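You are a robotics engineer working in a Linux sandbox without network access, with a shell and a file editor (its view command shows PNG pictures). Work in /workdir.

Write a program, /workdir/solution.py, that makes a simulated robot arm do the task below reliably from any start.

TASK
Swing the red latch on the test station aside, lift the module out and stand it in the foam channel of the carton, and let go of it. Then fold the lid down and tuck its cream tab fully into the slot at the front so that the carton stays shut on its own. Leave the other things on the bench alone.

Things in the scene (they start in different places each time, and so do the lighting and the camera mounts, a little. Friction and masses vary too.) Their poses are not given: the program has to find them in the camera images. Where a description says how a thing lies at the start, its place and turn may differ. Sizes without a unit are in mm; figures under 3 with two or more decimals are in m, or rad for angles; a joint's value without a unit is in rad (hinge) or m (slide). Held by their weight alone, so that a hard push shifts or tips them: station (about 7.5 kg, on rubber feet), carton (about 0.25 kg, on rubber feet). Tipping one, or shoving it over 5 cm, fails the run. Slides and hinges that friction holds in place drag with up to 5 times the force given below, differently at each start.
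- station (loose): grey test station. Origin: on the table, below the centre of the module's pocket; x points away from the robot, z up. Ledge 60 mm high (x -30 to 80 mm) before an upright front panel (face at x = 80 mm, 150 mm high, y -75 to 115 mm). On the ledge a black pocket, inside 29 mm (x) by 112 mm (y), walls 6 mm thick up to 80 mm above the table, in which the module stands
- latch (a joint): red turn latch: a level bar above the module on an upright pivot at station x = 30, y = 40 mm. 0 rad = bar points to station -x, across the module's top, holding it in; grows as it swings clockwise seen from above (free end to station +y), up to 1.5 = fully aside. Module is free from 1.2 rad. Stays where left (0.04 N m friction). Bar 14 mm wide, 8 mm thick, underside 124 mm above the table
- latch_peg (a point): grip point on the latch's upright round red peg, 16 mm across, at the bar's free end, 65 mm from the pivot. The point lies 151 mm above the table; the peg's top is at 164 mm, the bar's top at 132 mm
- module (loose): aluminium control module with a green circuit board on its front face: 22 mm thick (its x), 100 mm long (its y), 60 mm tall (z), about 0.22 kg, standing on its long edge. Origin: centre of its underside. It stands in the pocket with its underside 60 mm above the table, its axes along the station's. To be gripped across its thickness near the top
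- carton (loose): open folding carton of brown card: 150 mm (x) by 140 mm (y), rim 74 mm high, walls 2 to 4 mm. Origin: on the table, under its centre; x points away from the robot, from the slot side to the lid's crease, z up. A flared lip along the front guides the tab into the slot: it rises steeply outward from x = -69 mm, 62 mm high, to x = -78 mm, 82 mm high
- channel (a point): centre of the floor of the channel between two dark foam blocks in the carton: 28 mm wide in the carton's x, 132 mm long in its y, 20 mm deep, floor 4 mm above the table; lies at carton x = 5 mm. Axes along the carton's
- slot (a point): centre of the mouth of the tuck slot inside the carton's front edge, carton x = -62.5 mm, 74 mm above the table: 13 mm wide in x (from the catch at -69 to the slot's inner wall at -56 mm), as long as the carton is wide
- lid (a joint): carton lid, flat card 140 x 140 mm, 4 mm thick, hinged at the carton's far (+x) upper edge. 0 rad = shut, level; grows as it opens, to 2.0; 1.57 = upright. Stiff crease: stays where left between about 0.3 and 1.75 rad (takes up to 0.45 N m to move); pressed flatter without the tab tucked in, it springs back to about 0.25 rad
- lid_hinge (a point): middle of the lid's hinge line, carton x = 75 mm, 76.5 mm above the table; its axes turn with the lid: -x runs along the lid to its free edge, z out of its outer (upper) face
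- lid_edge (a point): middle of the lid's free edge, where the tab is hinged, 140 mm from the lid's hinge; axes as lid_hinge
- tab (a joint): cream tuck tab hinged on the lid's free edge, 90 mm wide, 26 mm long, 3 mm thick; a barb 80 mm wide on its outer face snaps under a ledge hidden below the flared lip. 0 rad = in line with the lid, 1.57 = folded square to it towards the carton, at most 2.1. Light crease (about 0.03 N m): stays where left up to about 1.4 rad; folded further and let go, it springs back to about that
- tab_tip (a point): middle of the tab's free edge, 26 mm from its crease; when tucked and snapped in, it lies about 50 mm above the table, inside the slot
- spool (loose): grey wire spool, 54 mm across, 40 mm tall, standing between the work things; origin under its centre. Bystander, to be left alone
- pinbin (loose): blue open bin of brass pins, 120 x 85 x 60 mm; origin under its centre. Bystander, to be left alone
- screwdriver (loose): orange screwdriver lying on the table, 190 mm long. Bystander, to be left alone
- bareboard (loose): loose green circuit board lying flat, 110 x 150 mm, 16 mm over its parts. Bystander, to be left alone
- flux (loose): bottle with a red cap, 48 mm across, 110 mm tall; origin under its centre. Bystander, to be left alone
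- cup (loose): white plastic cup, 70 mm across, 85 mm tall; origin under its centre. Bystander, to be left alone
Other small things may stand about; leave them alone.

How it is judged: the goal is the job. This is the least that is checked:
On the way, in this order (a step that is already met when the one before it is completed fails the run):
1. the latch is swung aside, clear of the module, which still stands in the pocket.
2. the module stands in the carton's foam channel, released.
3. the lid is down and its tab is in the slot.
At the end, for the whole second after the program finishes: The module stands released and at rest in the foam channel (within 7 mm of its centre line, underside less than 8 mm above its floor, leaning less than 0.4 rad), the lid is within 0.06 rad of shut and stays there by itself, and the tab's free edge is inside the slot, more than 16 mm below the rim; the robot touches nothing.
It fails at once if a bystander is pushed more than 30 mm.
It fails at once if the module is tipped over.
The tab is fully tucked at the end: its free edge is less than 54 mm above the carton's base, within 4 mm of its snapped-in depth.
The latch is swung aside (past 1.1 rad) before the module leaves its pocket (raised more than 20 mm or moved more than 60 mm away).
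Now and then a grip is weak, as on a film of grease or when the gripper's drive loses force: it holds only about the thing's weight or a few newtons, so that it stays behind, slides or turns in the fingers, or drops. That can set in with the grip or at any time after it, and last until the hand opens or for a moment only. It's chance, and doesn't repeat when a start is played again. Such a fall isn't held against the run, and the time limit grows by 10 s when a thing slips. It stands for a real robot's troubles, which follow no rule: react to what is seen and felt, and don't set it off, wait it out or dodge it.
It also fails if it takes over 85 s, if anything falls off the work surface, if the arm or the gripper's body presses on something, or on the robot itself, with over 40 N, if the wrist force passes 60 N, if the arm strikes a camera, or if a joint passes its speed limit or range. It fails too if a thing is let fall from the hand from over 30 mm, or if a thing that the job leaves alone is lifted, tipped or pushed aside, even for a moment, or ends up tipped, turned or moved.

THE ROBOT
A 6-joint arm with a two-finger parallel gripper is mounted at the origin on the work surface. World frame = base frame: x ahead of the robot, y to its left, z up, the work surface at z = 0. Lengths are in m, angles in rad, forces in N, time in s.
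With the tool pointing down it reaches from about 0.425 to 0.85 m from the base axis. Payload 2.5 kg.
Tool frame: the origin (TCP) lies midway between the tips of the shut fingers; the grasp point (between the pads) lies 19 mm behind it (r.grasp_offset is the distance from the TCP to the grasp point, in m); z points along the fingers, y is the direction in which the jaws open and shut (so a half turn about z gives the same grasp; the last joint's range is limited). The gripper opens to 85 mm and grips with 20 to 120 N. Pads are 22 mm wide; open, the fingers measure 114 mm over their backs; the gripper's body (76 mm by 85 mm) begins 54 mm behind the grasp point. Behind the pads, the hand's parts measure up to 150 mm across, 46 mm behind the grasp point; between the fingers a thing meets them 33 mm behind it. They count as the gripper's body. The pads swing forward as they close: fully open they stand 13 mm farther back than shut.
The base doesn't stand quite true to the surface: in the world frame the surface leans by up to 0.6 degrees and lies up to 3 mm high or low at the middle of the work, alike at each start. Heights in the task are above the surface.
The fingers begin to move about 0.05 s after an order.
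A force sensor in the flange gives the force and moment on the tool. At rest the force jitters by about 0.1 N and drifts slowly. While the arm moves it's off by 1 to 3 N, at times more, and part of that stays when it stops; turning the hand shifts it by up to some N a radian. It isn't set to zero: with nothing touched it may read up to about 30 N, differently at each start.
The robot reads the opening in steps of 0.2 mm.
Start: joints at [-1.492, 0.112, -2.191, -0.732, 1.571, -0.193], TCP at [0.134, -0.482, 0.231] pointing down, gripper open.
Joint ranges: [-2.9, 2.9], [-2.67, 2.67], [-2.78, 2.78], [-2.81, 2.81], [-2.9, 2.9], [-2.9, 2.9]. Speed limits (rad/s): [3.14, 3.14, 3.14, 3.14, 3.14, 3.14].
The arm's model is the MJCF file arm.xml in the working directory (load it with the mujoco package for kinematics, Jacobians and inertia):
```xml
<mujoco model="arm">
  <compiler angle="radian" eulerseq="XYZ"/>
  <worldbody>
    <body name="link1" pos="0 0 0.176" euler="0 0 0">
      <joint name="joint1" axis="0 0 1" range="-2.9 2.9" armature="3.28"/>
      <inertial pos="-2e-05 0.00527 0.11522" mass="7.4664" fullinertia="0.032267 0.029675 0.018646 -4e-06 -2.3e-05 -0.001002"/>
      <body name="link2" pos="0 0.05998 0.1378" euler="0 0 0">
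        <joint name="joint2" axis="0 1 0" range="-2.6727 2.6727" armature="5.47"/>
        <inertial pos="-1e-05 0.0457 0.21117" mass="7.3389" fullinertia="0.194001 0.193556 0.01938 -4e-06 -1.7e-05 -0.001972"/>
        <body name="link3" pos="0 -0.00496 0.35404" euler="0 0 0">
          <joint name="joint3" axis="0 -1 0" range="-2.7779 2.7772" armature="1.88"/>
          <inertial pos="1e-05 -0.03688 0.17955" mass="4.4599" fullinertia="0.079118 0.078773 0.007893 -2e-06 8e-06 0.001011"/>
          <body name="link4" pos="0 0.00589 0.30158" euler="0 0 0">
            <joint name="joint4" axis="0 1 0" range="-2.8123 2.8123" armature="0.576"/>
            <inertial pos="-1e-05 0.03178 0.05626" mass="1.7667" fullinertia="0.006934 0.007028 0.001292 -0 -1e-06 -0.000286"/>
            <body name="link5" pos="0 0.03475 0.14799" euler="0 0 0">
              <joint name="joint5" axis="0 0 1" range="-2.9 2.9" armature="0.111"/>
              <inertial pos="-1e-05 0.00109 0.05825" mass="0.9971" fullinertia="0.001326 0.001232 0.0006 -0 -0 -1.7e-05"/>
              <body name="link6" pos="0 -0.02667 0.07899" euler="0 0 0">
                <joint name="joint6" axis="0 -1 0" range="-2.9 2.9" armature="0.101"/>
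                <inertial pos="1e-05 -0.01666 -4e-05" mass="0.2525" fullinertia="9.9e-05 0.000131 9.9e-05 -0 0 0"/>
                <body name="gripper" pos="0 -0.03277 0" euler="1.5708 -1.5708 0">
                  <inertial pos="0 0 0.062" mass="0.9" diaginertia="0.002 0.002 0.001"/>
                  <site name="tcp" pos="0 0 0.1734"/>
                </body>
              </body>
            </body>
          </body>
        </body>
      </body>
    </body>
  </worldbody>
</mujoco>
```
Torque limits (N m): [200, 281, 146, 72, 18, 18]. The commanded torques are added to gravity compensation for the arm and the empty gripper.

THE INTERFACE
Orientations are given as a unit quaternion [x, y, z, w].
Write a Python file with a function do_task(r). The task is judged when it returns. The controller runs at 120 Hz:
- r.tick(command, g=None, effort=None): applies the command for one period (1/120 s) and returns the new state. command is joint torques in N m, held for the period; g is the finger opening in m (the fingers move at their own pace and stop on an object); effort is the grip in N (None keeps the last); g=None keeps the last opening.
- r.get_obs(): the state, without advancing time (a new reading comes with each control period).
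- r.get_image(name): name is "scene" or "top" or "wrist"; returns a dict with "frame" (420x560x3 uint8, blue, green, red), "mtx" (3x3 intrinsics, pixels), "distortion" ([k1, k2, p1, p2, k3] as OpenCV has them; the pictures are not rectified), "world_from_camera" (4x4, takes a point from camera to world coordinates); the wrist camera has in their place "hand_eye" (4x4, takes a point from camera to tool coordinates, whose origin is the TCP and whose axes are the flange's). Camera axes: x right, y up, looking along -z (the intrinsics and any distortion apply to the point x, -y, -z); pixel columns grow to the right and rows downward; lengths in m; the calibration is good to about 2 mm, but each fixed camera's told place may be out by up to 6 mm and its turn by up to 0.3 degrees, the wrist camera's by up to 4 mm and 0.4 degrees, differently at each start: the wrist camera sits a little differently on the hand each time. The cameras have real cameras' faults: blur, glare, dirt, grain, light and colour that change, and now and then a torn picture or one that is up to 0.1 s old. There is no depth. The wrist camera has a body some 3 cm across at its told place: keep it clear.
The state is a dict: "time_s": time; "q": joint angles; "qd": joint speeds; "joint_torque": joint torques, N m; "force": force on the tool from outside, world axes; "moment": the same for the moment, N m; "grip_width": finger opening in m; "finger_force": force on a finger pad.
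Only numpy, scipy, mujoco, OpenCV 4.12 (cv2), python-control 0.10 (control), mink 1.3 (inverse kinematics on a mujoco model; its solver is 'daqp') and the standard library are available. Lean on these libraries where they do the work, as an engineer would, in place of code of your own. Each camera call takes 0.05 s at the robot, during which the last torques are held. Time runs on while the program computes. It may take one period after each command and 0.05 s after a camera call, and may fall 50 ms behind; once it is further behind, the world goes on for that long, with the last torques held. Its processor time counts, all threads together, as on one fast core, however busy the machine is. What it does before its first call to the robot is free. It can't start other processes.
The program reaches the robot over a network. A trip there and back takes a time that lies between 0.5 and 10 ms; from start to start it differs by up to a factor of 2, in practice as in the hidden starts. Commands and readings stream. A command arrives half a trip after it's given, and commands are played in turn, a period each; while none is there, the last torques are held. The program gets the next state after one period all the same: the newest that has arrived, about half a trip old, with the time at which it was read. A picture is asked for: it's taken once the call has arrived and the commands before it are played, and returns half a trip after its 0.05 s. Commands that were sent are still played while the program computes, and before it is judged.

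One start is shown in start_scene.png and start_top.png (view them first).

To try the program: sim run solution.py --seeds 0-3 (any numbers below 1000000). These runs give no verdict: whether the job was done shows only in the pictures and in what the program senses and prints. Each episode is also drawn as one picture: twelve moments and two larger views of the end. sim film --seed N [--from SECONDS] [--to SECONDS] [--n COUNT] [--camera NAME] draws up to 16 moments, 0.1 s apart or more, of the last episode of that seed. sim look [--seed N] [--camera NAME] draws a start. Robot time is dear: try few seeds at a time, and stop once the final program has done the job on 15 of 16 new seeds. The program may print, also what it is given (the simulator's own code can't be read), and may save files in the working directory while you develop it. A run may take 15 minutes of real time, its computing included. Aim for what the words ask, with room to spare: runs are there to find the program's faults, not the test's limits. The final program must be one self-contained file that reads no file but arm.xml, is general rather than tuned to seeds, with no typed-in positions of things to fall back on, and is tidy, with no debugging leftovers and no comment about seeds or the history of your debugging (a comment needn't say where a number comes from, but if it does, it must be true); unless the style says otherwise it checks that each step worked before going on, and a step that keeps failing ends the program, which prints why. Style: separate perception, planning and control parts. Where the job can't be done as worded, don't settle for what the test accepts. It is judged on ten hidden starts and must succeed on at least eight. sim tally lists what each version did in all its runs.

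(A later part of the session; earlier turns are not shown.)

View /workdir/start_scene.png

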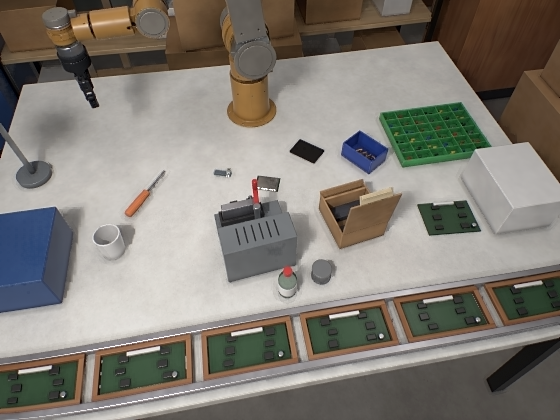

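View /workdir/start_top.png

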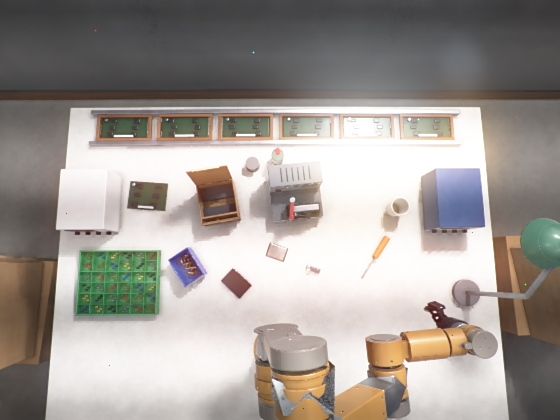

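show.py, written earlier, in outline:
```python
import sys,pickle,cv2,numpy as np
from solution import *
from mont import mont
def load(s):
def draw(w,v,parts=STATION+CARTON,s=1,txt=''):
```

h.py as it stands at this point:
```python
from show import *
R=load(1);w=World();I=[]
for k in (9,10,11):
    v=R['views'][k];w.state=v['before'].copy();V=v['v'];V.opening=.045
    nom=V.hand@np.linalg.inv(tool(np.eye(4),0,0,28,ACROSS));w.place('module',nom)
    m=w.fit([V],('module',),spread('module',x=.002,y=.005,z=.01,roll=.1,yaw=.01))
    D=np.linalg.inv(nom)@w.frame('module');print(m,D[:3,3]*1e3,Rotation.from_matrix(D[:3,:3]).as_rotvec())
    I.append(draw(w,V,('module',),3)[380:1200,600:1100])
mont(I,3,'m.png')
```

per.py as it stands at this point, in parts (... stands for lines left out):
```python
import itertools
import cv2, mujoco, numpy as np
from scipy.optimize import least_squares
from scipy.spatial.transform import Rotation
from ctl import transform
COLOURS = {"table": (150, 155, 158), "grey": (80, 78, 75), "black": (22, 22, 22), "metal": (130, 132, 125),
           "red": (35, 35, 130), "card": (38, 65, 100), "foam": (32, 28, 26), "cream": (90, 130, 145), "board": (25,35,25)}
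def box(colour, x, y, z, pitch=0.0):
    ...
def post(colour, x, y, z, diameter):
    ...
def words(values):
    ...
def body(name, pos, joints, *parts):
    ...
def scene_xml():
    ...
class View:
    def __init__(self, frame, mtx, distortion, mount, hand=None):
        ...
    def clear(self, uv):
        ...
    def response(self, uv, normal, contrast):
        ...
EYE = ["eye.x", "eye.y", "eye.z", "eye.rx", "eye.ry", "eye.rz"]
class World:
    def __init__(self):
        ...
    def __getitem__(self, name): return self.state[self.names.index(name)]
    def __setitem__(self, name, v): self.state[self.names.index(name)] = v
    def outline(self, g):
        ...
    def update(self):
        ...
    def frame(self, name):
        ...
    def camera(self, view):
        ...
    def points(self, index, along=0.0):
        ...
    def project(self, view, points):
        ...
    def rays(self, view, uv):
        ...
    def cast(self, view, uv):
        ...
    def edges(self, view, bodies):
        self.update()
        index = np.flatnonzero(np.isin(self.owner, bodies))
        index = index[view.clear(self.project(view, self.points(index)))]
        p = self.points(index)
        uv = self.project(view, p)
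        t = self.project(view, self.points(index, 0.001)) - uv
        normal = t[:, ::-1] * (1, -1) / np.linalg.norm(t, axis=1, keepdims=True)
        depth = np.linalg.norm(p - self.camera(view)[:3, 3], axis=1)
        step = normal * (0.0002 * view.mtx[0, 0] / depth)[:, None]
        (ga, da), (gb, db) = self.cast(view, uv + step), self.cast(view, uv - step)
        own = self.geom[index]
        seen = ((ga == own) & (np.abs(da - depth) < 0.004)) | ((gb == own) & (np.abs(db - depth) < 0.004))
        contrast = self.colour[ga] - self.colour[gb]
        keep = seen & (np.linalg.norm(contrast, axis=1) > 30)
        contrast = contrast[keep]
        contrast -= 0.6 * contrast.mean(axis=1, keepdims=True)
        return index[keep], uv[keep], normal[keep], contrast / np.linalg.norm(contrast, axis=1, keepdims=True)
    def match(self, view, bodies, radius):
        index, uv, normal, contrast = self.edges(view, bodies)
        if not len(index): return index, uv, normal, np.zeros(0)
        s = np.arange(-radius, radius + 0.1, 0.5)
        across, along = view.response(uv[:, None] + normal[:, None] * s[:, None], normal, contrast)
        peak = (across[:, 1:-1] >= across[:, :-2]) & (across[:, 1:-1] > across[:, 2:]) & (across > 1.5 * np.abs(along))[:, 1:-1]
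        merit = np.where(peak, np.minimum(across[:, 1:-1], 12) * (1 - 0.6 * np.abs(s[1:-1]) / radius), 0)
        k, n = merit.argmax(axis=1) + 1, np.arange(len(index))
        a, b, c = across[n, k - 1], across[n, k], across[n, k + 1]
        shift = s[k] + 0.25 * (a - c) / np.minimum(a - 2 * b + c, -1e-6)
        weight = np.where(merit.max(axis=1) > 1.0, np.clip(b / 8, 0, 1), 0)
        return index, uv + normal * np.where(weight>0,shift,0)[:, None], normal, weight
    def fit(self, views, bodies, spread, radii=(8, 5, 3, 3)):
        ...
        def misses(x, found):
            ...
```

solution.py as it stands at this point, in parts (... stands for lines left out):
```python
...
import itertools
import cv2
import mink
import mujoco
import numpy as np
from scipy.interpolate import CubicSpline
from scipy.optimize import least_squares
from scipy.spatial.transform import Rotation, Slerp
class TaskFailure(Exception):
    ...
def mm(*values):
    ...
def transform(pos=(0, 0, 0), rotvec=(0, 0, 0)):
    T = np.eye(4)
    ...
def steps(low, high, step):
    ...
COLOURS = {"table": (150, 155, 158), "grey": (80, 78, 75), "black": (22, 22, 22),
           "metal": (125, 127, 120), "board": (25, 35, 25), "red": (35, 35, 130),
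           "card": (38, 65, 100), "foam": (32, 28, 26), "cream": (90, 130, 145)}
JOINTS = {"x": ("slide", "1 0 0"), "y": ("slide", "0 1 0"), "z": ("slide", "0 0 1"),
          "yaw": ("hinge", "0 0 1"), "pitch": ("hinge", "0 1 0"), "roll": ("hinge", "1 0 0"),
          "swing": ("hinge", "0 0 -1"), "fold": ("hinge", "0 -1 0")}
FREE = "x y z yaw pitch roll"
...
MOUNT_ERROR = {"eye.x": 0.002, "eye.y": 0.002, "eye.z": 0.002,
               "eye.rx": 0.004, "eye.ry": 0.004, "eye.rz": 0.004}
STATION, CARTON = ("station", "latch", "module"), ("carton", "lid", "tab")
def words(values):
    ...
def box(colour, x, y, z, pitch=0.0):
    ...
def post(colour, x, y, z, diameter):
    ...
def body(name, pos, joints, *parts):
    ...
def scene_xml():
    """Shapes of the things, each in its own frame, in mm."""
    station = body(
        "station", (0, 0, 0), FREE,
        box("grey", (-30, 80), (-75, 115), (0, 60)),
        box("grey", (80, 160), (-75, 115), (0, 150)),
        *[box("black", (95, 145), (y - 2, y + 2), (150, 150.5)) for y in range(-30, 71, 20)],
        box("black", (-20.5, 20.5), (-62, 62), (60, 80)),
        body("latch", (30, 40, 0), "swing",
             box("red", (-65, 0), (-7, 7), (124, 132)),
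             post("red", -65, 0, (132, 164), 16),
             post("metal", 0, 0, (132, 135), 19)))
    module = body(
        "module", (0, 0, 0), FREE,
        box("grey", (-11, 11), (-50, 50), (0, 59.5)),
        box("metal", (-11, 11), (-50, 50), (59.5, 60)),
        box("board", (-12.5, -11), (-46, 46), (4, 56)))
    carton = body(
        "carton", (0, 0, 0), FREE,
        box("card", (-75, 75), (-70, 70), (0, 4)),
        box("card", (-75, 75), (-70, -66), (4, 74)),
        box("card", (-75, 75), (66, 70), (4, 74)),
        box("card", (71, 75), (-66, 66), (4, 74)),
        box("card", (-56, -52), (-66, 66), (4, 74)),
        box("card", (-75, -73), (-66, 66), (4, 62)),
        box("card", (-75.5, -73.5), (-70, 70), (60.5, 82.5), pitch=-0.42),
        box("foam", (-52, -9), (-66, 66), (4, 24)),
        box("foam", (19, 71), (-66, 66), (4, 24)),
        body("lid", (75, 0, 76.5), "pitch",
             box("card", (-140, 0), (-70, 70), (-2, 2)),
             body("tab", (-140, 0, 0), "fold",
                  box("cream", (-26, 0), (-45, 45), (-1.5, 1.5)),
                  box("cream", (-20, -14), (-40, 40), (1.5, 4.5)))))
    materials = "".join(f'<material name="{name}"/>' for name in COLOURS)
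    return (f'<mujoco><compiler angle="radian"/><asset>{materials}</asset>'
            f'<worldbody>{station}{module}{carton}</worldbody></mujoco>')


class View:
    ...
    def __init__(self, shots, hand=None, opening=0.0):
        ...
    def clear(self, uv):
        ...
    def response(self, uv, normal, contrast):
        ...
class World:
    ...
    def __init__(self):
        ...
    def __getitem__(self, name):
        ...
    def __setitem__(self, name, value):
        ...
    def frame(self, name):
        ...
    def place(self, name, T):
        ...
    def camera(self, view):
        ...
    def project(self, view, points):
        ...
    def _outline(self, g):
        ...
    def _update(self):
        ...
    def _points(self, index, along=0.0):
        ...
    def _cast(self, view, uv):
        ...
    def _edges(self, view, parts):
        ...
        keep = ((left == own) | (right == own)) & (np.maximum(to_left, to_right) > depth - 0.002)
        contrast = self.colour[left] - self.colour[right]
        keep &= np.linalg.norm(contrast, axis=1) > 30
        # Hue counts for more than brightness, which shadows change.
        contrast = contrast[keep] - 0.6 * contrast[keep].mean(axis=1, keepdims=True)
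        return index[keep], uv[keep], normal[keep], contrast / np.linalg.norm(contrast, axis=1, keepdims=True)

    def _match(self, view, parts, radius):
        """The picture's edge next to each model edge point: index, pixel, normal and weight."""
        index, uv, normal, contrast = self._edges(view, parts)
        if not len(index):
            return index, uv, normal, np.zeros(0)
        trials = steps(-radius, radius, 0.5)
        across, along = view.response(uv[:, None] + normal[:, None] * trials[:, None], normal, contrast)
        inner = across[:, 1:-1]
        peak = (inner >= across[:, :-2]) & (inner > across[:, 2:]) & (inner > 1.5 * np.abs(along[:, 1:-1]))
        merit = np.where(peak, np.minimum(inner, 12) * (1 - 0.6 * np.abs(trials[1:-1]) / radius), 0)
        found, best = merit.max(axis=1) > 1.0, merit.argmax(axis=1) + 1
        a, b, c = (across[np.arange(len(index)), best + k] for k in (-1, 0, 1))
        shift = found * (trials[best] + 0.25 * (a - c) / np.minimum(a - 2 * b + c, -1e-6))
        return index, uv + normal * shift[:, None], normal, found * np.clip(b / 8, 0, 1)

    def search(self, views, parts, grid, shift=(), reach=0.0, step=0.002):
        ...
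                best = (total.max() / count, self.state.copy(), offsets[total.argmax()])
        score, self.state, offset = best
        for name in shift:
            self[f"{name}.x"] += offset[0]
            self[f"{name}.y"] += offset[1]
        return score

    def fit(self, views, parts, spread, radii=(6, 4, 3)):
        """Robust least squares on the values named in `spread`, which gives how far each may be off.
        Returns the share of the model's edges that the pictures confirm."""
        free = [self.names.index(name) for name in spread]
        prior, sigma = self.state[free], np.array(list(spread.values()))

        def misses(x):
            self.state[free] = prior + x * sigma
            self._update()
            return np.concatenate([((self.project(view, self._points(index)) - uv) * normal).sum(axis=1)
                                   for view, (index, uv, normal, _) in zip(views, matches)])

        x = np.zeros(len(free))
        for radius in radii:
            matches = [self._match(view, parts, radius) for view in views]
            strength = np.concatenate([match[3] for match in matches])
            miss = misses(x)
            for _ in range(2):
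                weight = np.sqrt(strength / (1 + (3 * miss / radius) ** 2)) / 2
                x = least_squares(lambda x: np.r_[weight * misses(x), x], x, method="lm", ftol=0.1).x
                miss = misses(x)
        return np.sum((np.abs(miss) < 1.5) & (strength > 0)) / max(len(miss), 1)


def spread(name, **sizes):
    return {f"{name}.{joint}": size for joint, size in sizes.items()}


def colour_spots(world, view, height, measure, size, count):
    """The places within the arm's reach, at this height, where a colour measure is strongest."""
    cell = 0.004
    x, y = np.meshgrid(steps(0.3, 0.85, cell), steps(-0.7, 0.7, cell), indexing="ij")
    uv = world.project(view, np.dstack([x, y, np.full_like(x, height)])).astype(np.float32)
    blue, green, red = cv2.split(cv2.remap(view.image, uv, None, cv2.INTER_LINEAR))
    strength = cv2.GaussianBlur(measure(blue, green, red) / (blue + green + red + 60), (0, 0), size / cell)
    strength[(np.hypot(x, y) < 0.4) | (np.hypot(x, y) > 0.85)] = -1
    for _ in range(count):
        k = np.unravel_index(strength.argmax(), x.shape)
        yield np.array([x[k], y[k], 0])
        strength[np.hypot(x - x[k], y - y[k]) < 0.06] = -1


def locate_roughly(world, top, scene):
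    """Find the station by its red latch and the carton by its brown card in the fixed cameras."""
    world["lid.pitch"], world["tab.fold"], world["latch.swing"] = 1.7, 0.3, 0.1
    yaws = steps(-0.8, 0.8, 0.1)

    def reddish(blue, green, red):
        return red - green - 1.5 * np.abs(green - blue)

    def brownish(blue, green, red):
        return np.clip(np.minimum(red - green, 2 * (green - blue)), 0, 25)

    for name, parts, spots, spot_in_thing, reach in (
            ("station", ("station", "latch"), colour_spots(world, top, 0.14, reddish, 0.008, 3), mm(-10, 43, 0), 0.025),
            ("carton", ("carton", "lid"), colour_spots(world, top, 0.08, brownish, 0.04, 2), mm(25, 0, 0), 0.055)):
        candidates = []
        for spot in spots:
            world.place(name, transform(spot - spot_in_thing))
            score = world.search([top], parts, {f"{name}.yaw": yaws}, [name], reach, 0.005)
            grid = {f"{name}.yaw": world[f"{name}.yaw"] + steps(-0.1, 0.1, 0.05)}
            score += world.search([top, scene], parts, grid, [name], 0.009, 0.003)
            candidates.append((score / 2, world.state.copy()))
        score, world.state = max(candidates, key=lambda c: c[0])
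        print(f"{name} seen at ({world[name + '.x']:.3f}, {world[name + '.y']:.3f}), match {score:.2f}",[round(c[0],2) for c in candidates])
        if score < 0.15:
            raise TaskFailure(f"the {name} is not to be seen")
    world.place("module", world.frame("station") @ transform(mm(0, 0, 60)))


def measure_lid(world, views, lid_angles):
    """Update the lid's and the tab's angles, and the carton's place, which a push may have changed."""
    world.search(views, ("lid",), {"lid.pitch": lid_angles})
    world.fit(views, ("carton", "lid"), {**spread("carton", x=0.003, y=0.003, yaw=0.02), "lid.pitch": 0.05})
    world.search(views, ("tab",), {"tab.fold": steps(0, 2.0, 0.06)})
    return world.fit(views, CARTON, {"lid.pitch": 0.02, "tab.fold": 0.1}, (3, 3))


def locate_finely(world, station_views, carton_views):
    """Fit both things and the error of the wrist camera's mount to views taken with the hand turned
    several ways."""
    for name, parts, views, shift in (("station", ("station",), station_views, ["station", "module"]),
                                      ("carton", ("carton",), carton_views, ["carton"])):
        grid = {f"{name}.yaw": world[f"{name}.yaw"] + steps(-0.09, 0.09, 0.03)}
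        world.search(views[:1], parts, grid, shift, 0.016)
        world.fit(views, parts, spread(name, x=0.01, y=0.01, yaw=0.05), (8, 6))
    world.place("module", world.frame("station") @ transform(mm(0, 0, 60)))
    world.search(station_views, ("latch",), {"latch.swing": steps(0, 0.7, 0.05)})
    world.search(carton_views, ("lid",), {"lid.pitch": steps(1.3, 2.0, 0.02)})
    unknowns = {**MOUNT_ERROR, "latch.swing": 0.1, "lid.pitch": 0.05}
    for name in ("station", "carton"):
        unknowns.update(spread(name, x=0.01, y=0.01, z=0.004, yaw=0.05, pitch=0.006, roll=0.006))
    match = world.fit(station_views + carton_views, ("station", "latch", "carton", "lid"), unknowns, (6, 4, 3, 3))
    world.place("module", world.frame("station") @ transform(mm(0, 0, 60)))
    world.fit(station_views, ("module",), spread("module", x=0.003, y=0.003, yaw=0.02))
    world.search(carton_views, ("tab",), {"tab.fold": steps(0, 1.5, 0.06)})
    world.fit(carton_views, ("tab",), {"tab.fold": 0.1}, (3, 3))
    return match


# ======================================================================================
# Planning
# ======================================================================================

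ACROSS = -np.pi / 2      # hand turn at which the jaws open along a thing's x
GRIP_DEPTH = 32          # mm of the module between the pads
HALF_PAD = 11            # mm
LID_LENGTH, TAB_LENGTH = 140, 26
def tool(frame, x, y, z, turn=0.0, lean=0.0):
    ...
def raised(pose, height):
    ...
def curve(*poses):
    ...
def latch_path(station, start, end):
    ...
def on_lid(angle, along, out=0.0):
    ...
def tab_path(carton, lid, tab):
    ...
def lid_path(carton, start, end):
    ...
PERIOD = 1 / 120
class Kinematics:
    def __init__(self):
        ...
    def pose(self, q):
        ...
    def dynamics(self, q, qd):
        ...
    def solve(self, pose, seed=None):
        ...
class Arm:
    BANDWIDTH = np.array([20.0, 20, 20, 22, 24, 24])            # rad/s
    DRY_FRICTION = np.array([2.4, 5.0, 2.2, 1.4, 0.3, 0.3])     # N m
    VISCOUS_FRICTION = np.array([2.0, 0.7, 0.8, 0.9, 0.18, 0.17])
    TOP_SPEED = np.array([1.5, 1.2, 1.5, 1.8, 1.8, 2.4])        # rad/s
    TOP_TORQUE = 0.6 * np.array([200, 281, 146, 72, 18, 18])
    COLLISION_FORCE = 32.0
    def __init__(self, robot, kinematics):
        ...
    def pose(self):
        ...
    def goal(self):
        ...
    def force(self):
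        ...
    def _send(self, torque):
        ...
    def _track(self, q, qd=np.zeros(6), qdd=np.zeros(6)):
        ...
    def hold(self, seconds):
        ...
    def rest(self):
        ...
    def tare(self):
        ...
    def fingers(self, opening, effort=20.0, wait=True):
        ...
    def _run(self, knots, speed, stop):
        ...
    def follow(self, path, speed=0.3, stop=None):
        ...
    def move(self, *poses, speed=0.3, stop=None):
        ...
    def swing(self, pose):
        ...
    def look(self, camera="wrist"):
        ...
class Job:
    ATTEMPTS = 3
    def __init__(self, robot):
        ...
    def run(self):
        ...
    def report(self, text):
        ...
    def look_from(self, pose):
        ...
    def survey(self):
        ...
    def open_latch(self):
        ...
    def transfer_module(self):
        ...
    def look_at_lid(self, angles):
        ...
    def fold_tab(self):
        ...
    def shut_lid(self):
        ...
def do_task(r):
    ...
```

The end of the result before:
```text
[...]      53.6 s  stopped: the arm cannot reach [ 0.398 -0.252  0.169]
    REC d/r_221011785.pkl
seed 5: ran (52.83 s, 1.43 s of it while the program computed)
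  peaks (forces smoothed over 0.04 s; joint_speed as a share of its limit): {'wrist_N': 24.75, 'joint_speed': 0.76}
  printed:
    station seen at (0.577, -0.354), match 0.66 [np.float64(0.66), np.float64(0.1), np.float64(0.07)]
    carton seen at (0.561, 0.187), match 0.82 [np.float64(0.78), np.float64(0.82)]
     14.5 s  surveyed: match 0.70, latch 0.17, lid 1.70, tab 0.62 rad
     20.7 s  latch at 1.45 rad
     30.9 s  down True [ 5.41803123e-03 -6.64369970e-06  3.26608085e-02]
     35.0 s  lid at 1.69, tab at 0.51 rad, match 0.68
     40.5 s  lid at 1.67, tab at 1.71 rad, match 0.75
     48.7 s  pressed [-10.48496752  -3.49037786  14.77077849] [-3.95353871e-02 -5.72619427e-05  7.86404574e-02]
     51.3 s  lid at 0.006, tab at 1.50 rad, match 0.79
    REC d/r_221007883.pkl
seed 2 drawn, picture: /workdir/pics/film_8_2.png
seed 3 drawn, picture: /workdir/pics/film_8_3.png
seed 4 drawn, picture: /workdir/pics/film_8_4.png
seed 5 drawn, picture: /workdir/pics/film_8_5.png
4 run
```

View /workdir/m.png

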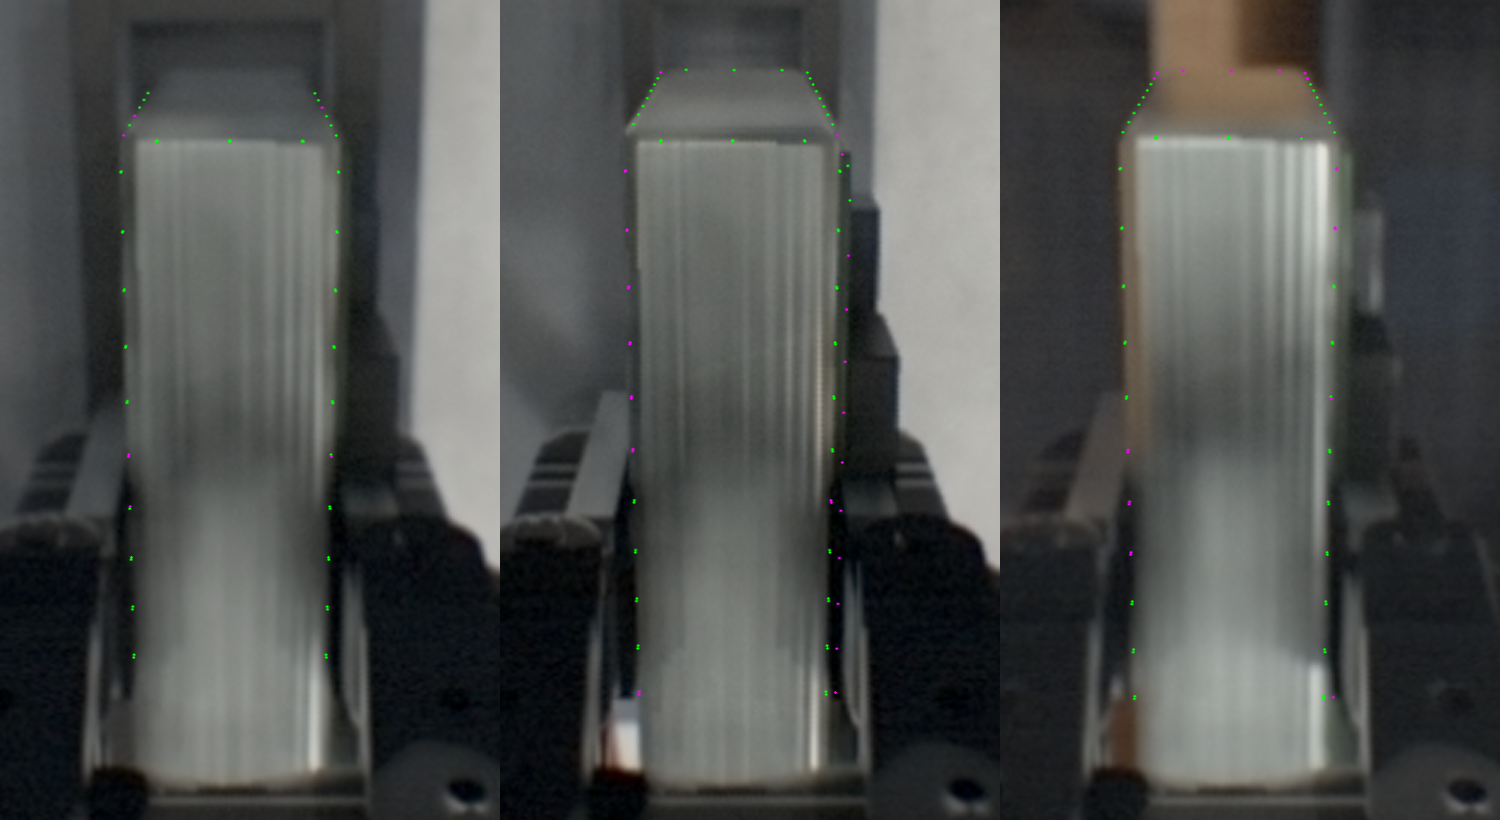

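```bash
cd /workdir; cat > h.py <<'E'
from show import *
w=World();I=[]
for s,ks in ((2,(13,14,15)),(4,(13,14,15)),(5,(4,13,14))):
  R=load(s)
  for k in ks:
    v=R['views'][k];w.state=v['after'].copy()
    I.append(draw(w,v['v'],('tab','lid'),2)[:400,240:900] if k>4 else draw(w,v['v'],('tab','lid'),2)[100:500,0:660])
mont(I,3,'m.png');plotlog(load(4),34,54)
E
python h.py
```

View /workdir/m.png

View /workdir/m2.png

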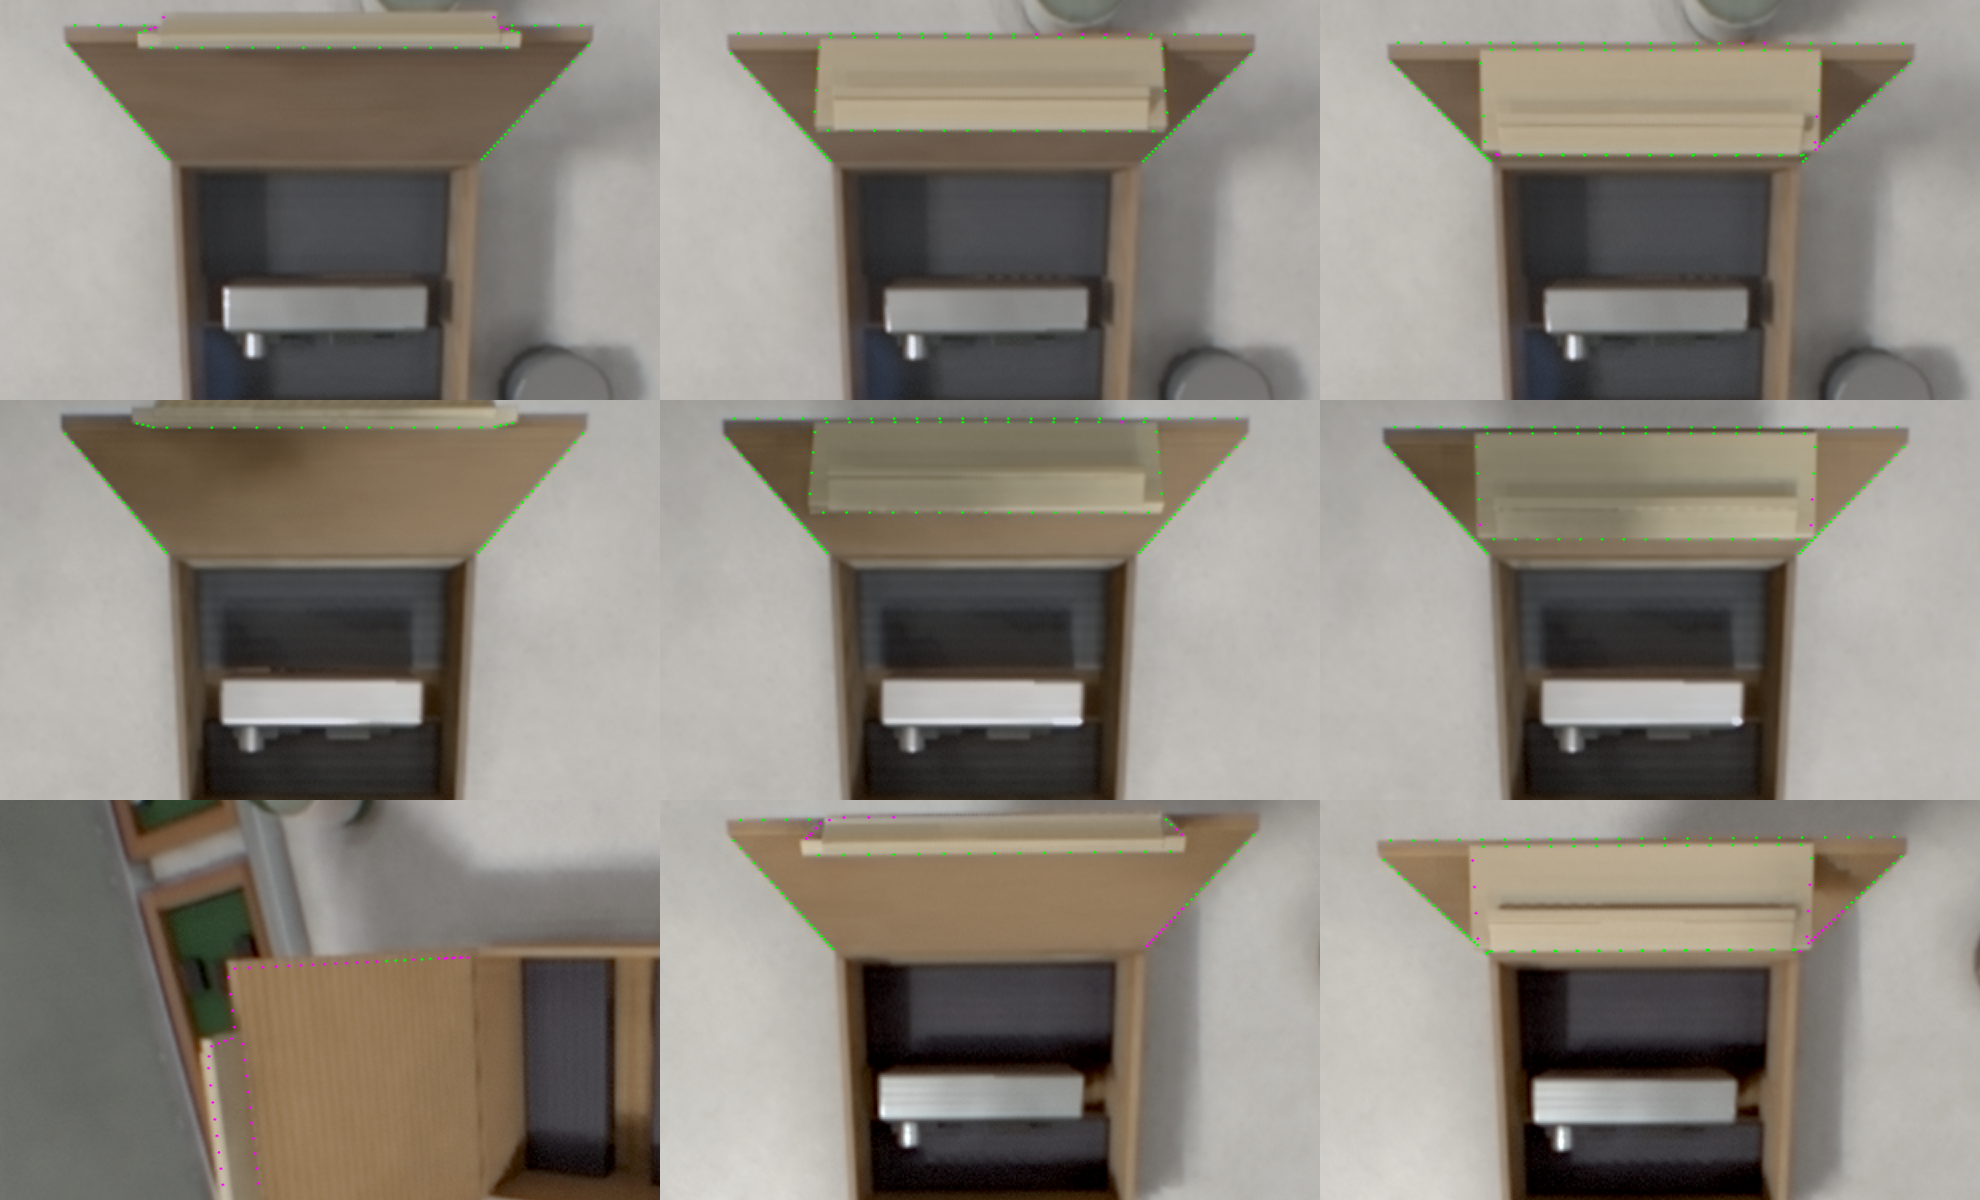

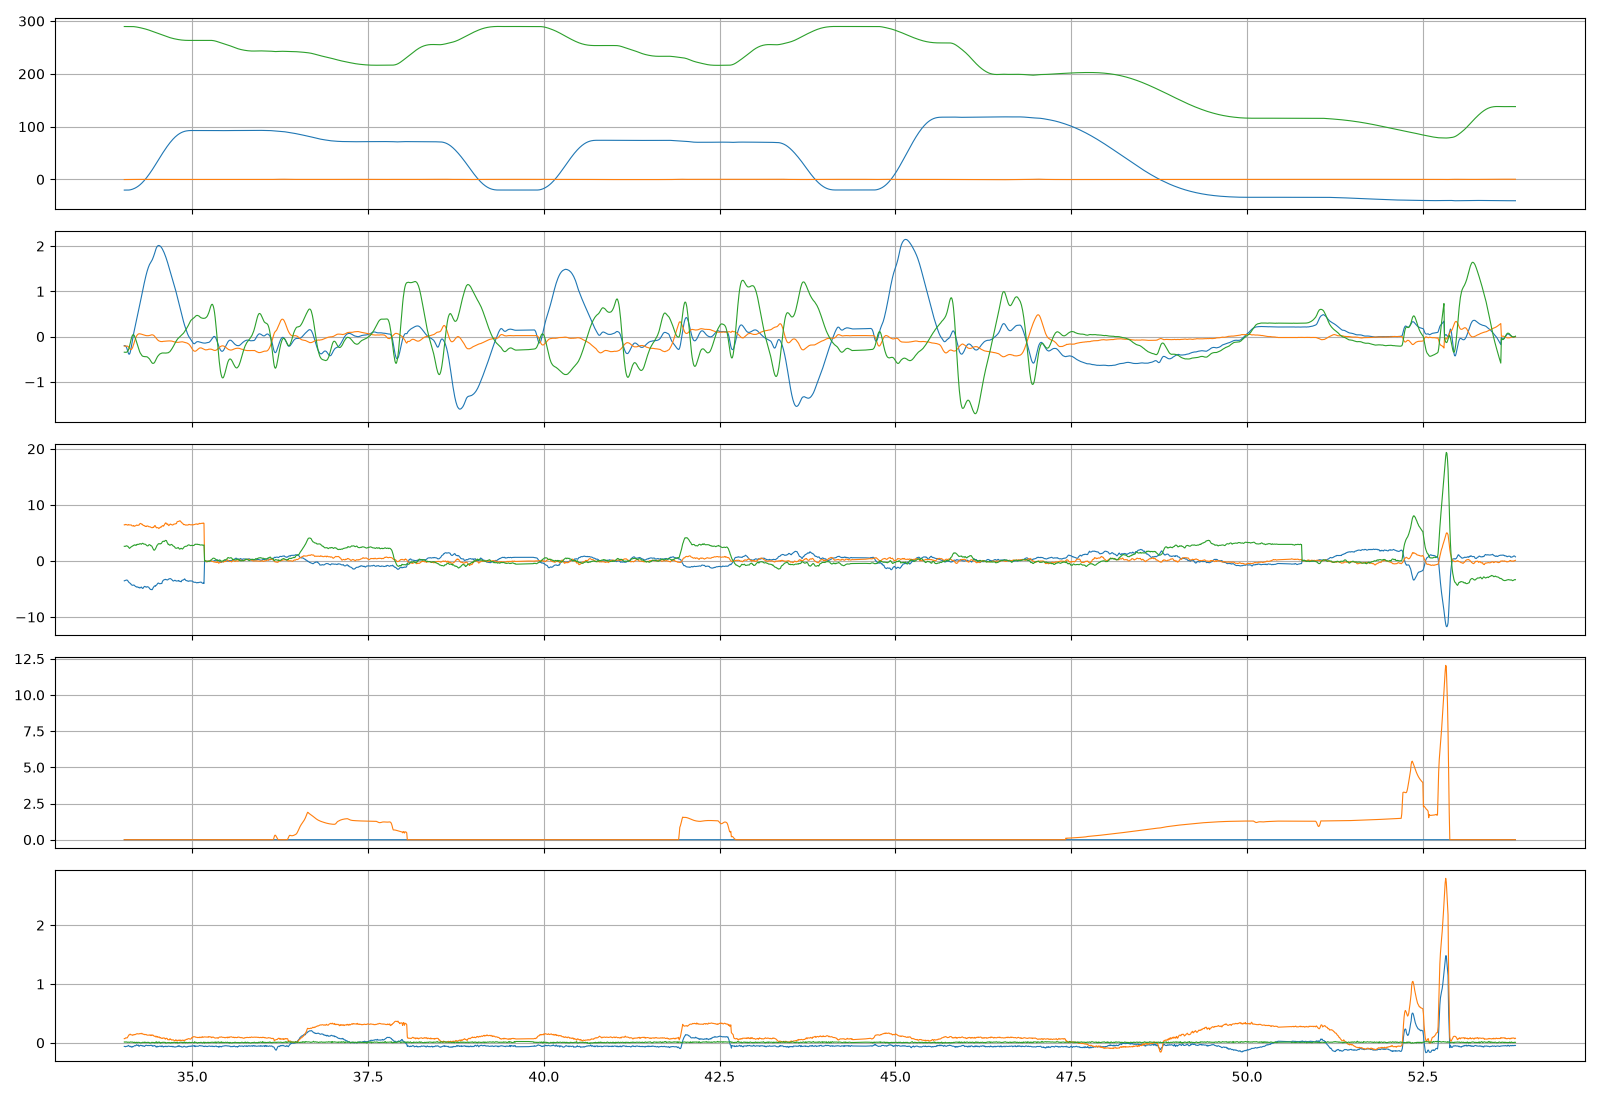

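```bash
cd /workdir; sim film --seed 4 --from 36.0 --to 38.4 --n 12 --camera wrist
```

```text
picture: /workdir/pics/part_0_4.png
```

View /workdir/pics/part_0_4.png

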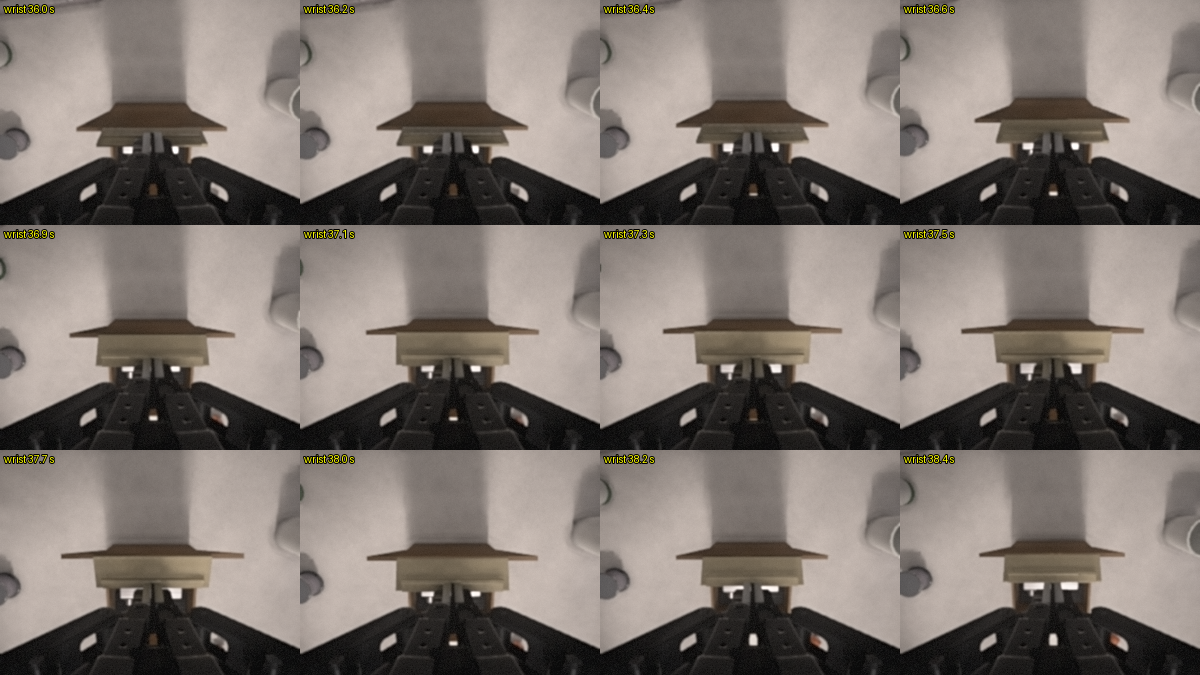

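```bash
cd /workdir; python show.py 5 2 8; cat > h.py <<'E'
from show import *
np.set_printoptions(precision=1,suppress=True,linewidth=200)
for s in range(1,6):
    R=load(s);w=World();w.state=R['notes'][0][2].copy()
    print(s,'eye',w.state[-6:]*1e3,'st',w.state[:6]*1e3,'ca',w.state[13:19]*1e3)
    st=w.state.copy()
    for k in range(2,8):
        w.state=st.copy();n='carton' if k<5 else 'station'
        m=w.fit([R['views'][k]['v']],(n,'lid') if k<5 else (n,),spread(n,x=.005,y=.005),(4,3))
        d=(w.state-st)*1e3;print('   ',k,round(m,2),d[13:15] if k<5 else d[:2],end='')
    print()
k=Kinematics()
for lean in (0,.2,.4):
  for z in (.03,.15,.2,.23,.29):
    out=[]
    for r in np.arange(.3,.9,.01):
        try: k.solve(tool(np.eye(4),r*1e3,0,z*1e3,ACROSS,lean));out.append(r)
        except TaskFailure: pass
    print(lean,z,round(min(out),2),round(max(out),2))
E
python h.py
```

View /workdir/m.png

```text
1 eye [ 2.3  0.4  0.6  0.8 -1.6 -1.7] st [ 580.1 -319.2   -1.8  176.1   -2.2   -2.6] ca [614.1 182.6  -0.3 -36.5   1.8   0.4]
    2 0.93 [ 0. -0.]    3 0.91 [0.1 0. ]    4 0.78 [-0.1  0. ]    5 0.92 [-0.1 -0. ]    6 0.81 [0.2 0. ]    7 0.74 [0.1 0. ]
2 eye [-0.9  1.5  2.3  0.   1.6  2. ] st [ 423.4 -273.5   -1.5  -67.1    2.4   -0.4] ca [ 571.8  110.9    0.6 -186.9    3.1   -1.7]
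    2 0.78 [-0.2  0.1]    3 0.83 [ 0.  -0.1]    4 0.77 [0.1 0. ]    5 0.91 [-0.2  0.1]    6 0.81 [ 0.1 -0. ]    7 0.73 [-0.1 -0.1]
3 eye [-0.4 -1.   0.2  1.3 -2.1 -1. ] st [ 500.9 -318.9   -1.    28.4    2.8   -0.3] ca [ 457.7  303.1    0.3 -135.5    4.8    1.5]
    2 0.71 [-0.1  0. ]    3 0.65 [0.1 0. ]    4 0.87 [ 0.2 -0. ]    5 0.9 [-0.2  0.1]    6 0.71 [ 0.5 -0. ]    7 0.68 [-0.2 -0.1]
4 eye [ 0.1 -2.4  3.3  0.4 -0.1 -0.7] st [ 546.2  194.3   -1.6 -164.4   -0.3    0.5] ca [ 520.  -237.5   -1.2 -125.9    4.2    2.9]
    2 0.72 [-0.1  0. ]    3 0.82 [ 0.  -0.1]    4 0.9 [0.1 0.1]    5 0.9 [-0.2  0. ]    6 0.73 [ 3.  -0.4]    7 0.68 [ 0.  -0.1]
5 eye [ 2.  -4.4  1.6  6.2  7.2 -2.3] st [ 575.5 -354.9   -2.6  -99.2   -4.2   -9.4] ca [ 561.   191.1   -0.6 -190.9    9.1    9.2]
    2 0.81 [ 0.1 -0.3]    3 0.59 [-0.3  0.5]    4 0.55 [0.4 1.6]    5 0.89 [-0.2  0. ]    6 0.87 [-0.  -0.1]    7 0.68 [2.1 0.6]
0 0.03 0.39 0.88
0 0.15 0.38 0.88
0 0.2 0.34 0.87
0 0.23 0.3 0.87
0 0.29 0.3 0.85
0.2 0.03 0.4 0.9
0.2 0.15 0.44 0.9
0.2 0.2 0.42 0.9
0.2 0.23 0.4 0.9
0.2 0.29 0.3 0.9
0.4 0.03 0.46 0.9
0.4 0.15 0.47 0.9
0.4 0.2 0.47 0.9
0.4 0.23 0.46 0.9
0.4 0.29 0.43 0.9
```

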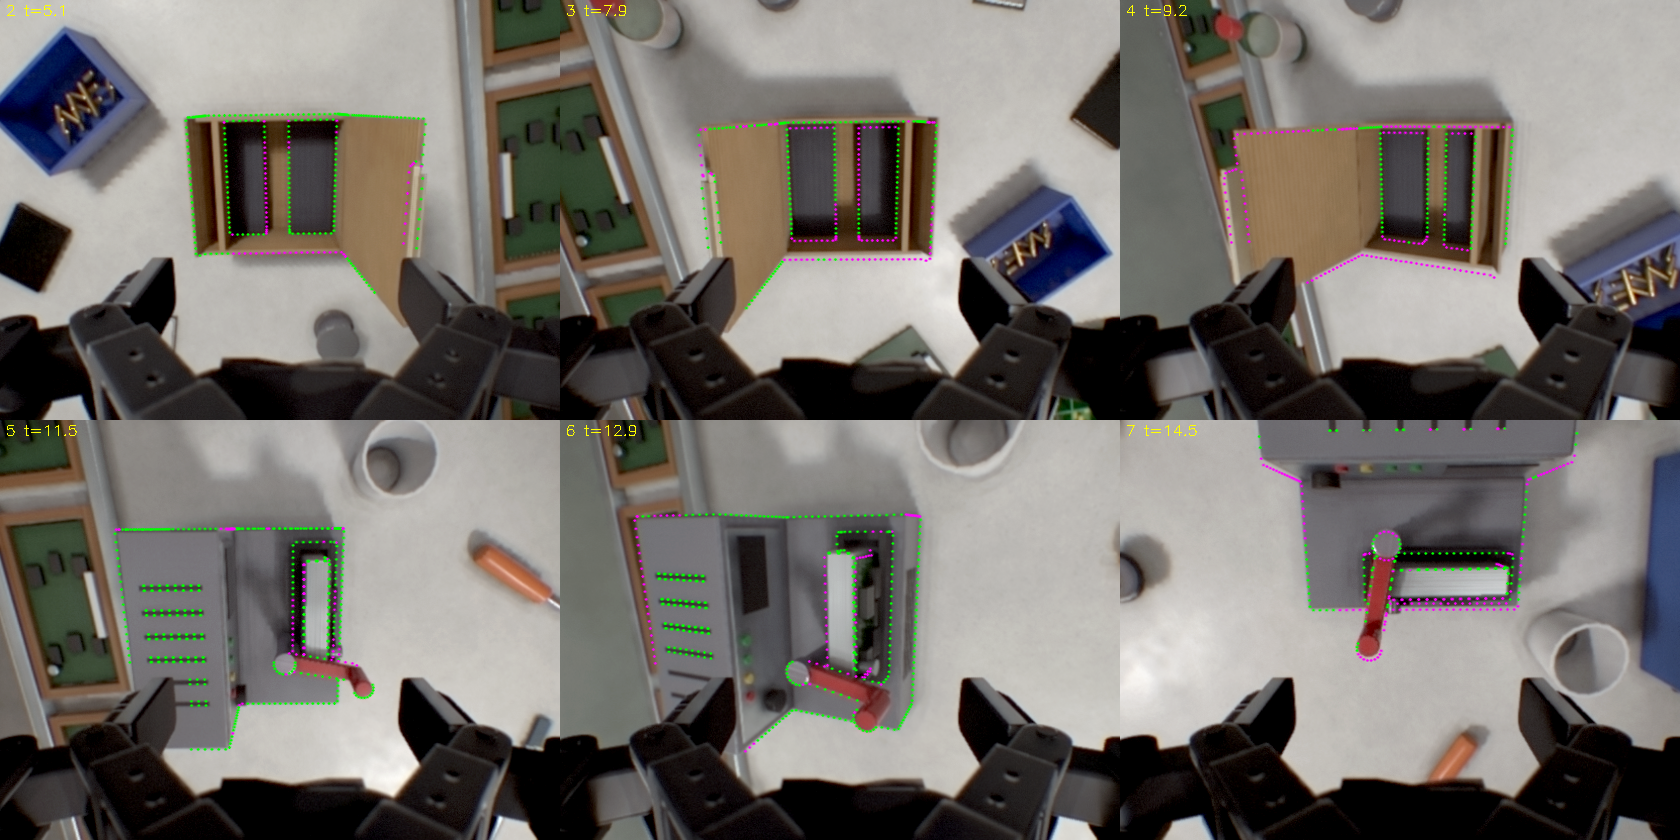

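```bash
cd /workdir; python - <<'E'
s=open('solution.py').read()
a=s.index('    def fit(self');b=s.index('def spread(')
s=s[:a]+'''    def fit(self, views, parts, spread, radii=(6, 4, 3), matches=None):
        """Robust least squares on the values named in `spread`, which gives how far each may be off.
        Edges are sought anew within each of the radii (pixels), unless `matches` gives those of the
        first round. Returns the share of the model's edges that the pictures confirm."""
        free = [self.names.index(name) for name in spread]
        prior, sigma = self.state[free], np.array(list(spread.values()))

        def misses(x):
            self.state[free] = prior + x * sigma
            self._update()
            return np.concatenate([((self.project(view, self._points(index)) - uv) * normal).sum(axis=1)
                                   for view, (index, uv, normal, _) in zip(views, matches)])

        x = np.zeros(len(free))
        for round_, radius in enumerate(radii):
            if round_ or matches is None:
                matches = [self.match(view, parts, radius) for view in views]
            strength = np.concatenate([match[3] for match in matches])
            miss = misses(x)
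            for _ in range(2):
                weight = np.sqrt(strength / (1 + (3 * miss / radius) ** 2)) / 2
                x = least_squares(lambda x: np.r_[weight * misses(x), x], x, method="lm", ftol=0.1).x
                miss = misses(x)
        return np.sum((np.abs(miss) < 1.5) & (strength > 0)) / max(len(miss), 1)


'''+s[b:]
s=s.replace('def _match(','def match(')
a=s.index('def locate_finely(');b=s.index('# ====',a)
s=s[:a]+'''def locate_finely(world, station_views, carton_views):
    """Fit both things, and the error of the wrist camera's mount, to views taken with the hand turned
    several ways. Each view is first fitted alone, as the mount's error makes them disagree."""
    unknowns, matches = dict(MOUNT_ERROR), []
    for name, views in (("station", station_views), ("carton", carton_views)):
        yaws = world[f"{name}.yaw"] + steps(-0.09, 0.09, 0.03)
        world.search(views[:1], (name,), {f"{name}.yaw": yaws}, [name], 0.018)
        world.place("module", in_pocket(world))
        start = world.state.copy()
        for view in views:
            world.search([view], (name,), {}, [name], 0.012, 0.0015)
            world.fit([view], (name,), spread(name, x=0.005, y=0.005, z=0.005, yaw=0.03), (4, 3))
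            matches.append(world.match(view, (name,), 3))
            world.state = start.copy()
        unknowns.update(spread(name, x=0.01, y=0.01, z=0.004, yaw=0.05, pitch=0.005, roll=0.005))
    views = station_views + carton_views
    world.fit(views, ("station", "carton"), unknowns, (12,), matches)
    world.place("module", in_pocket(world))
    world.search(station_views, ("latch",), {"latch.swing": steps(0, 0.7, 0.05)})
    world.search(carton_views, ("lid",), {"lid.pitch": steps(1.3, 2.0, 0.03)})
    unknowns.update({"latch.swing": 0.1, "lid.pitch": 0.05})
    return world.fit(views, ("station", "latch", "carton", "lid"), unknowns, (4, 3, 3))


'''+s[b:]
s=s.replace('''def colour_spots(''','''def in_pocket(world):
    return world.frame("station") @ transform(mm(0, 0, 60))


def colour_spots(''')
s=s.replace('''world.frame("station") @ transform(mm(0, 0, 60)))''','in_pocket(world))')
s=s.replace('''        box("grey", (-11, 11), (-50, 50), (0, 59.5)),
        box("metal", (-11, 11), (-50, 50), (59.5, 60)),
''','''        box("grey", (-11, 11), (-50, 50), (0, 58.5)),
        box("metal", (-10, 10), (-49, 49), (58.5, 60)),
''')
open('solution.py','w').write(s)
E
sed -i 's/_match/match/' show.py; cat > h.py <<'E'
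from show import *;import time
np.set_printoptions(precision=1,suppress=True,linewidth=200)
for s in map(int,sys.argv[1:]):
    R=load(s);w=World();w.state=R['views'][2]['before'].copy();V=[v['v'] for v in R['views']]
    t=time.time();m=locate_finely(w,V[5:8],V[2:5]);t=time.time()-t
    print(s,round(m,2),round(t,2),'eye',w.state[-6:]*1e3,'st',w.state[:6]*1e3,'ca',w.state[13:19]*1e3)
    st=w.state.copy()
    for k in range(2,8):
        w.state=st.copy();n='carton' if k<5 else 'station'
        m=w.fit([V[k]],(n,'lid') if k<5 else (n,),spread(n,x=.005,y=.005),(4,3))
        d=(w.state-st)*1e3;print('   ',k,round(m,2),d[13:15] if k<5 else d[:2],end='')
    print();L=R['log'];print('   q',np.round(L[:,1:7].min(0),2).tolist(),np.round(L[:,1:7].max(0),2).tolist())
    for k in (9,10,11):
        w.state=st.copy();V[k].opening=.045
        nom=V[k].hand@np.linalg.inv(tool(np.eye(4),0,0,28,ACROSS));w.place('module',nom)
        m=w.fit([V[k]],('module',),spread('module',x=.001,y=.005,z=.01,roll=.1))
        D=np.linalg.inv(nom)@w.frame('module');print('     ',round(m,2),D[:3,3]*1e3,round(Rotation.from_matrix(D[:3,:3]).as_rotvec()[0],3),end='')
    print()
E
OMP_NUM_THREADS=1 python h.py 1 2 3 4 5
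```

```text
1 0.85 0.46 eye [ 2.2  0.4  0.9  0.9 -1.7 -2.5] st [ 579.8 -319.3   -1.5  175.3    0.4   -3.2] ca [614.  182.6  -0.  -37.4   5.4  -0.1]
    2 0.93 [-0.  0.]    3 0.91 [ 0.1 -0. ]    4 0.79 [-0.2  0. ]    5 0.92 [-0.1  0. ]    6 0.82 [0.2 0. ]    7 0.7 [ 0.2 -0. ]
   q [-1.49, -0.03, -2.52, -2.21, 1.48, -1.35] [0.17, 0.9, -1.22, -0.31, 1.9, 1.77]
      0.72 [ 0.1  2.8 -1.3] 0.032      0.74 [ 0.1  1.1 -2.9] 0.001      0.65 [ 0.1  1.6 -1.3] 0.015
2 0.81 0.46 eye [-1.3  1.5  1.7  0.4  0.2  2.6] st [ 423.  -273.6   -1.6  -66.9    6.4   -2.2] ca [ 571.8  110.8    0.3 -186.4    5.6   -2.8]
    2 0.78 [-0.  0.]    3 0.83 [-0. -0.]    4 0.78 [0.1 0. ]    5 0.91 [-0.2  0.1]    6 0.8 [ 0.3 -0. ]    7 0.78 [ 0.1 -0.1]
   q [-1.49, -0.03, -2.69, -2.44, 1.44, -1.32] [0.09, 0.84, -1.44, -0.41, 1.89, 1.82]
      0.66 [ 0.6  1.4 -5. ] -0.001      0.66 [ 0.6  0.6 -5.1] -0.012      0.68 [ 0.7  1.1 -2.8] -0.001
3 0.77 0.47 eye [-0.6 -0.8  0.2  0.8 -2.8 -0.4] st [ 500.5 -318.9   -0.8   29.4    7.3   -0.5] ca [ 457.3  303.1    0.9 -134.1   12.1    1.4]
    2 0.71 [-0. -0.]    3 0.66 [0.2 0.1]    4 0.91 [-0.1 -0. ]    5 0.9 [-0.2  0. ]    6 0.71 [ 0.6 -0. ]    7 0.66 [-0.1 -0.1]
   q [-1.49, -0.03, -2.69, -2.15, 1.22, -1.0] [0.67, 0.8, -1.63, -0.39, 1.9, 2.32]
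      0.68 [-0.1  1.9 -4. ] 0.009      0.66 [-0.2  1.4 -4.5] -0.001      0.66 [-0.2  1.2 -4. ] -0.003
4 0.77 0.47 eye [-1.2 -1.8  0.2  0.6 -3.9 -0.6] st [ 545.   194.5   -4.5 -161.1   10.1   -0.1] ca [ 520.2 -237.5   -3.4 -124.9    6.2    3.3]
    2 0.73 [-0.2  0. ]    3 0.85 [-0.2 -0. ]    4 0.86 [0.4 0.1]    5 0.9 [ 0.1 -0.1]    6 0.75 [-1.9  0.5]    7 0.72 [ 0.6 -0.2]
   q [-1.49, -0.03, -2.5, -1.57, 1.41, -2.04] [0.32, 0.83, -1.47, -0.42, 1.83, 1.97]
      0.66 [0.2 2.9 1.6] 0.041      0.64 [ 0.1  0.9 -1.1] 0.001      0.63 [ 0.2  1.1 -2.3] 0.002
5 0.79 0.47 eye [-1.2 -4.4  2.5 -0.6  0.1  1.7] st [ 575.9 -352.9   -1.1  -90.8    0.2   -4.5] ca [ 560.1  188.     0.7 -183.5    9.1    1.1]
    2 0.81 [-0. -0.]    3 0.71 [ 0.  -0.2]    4 0.72 [-0.  0.]    5 0.91 [-0.1  0. ]    6 0.86 [ 0. -0.]    7 0.7 [ 0.2 -0. ]
   q [-1.49, -0.03, -2.63, -2.27, 1.36, -1.19] [0.28, 0.84, -1.3, -0.28, 1.83, 2.0]
      0.73 [-0.1  3.2 -4. ] 0.015      0.68 [-0.   3.  -3.4] 0.013      0.67 [-0.1  3.2 -4. ] 0.02
```

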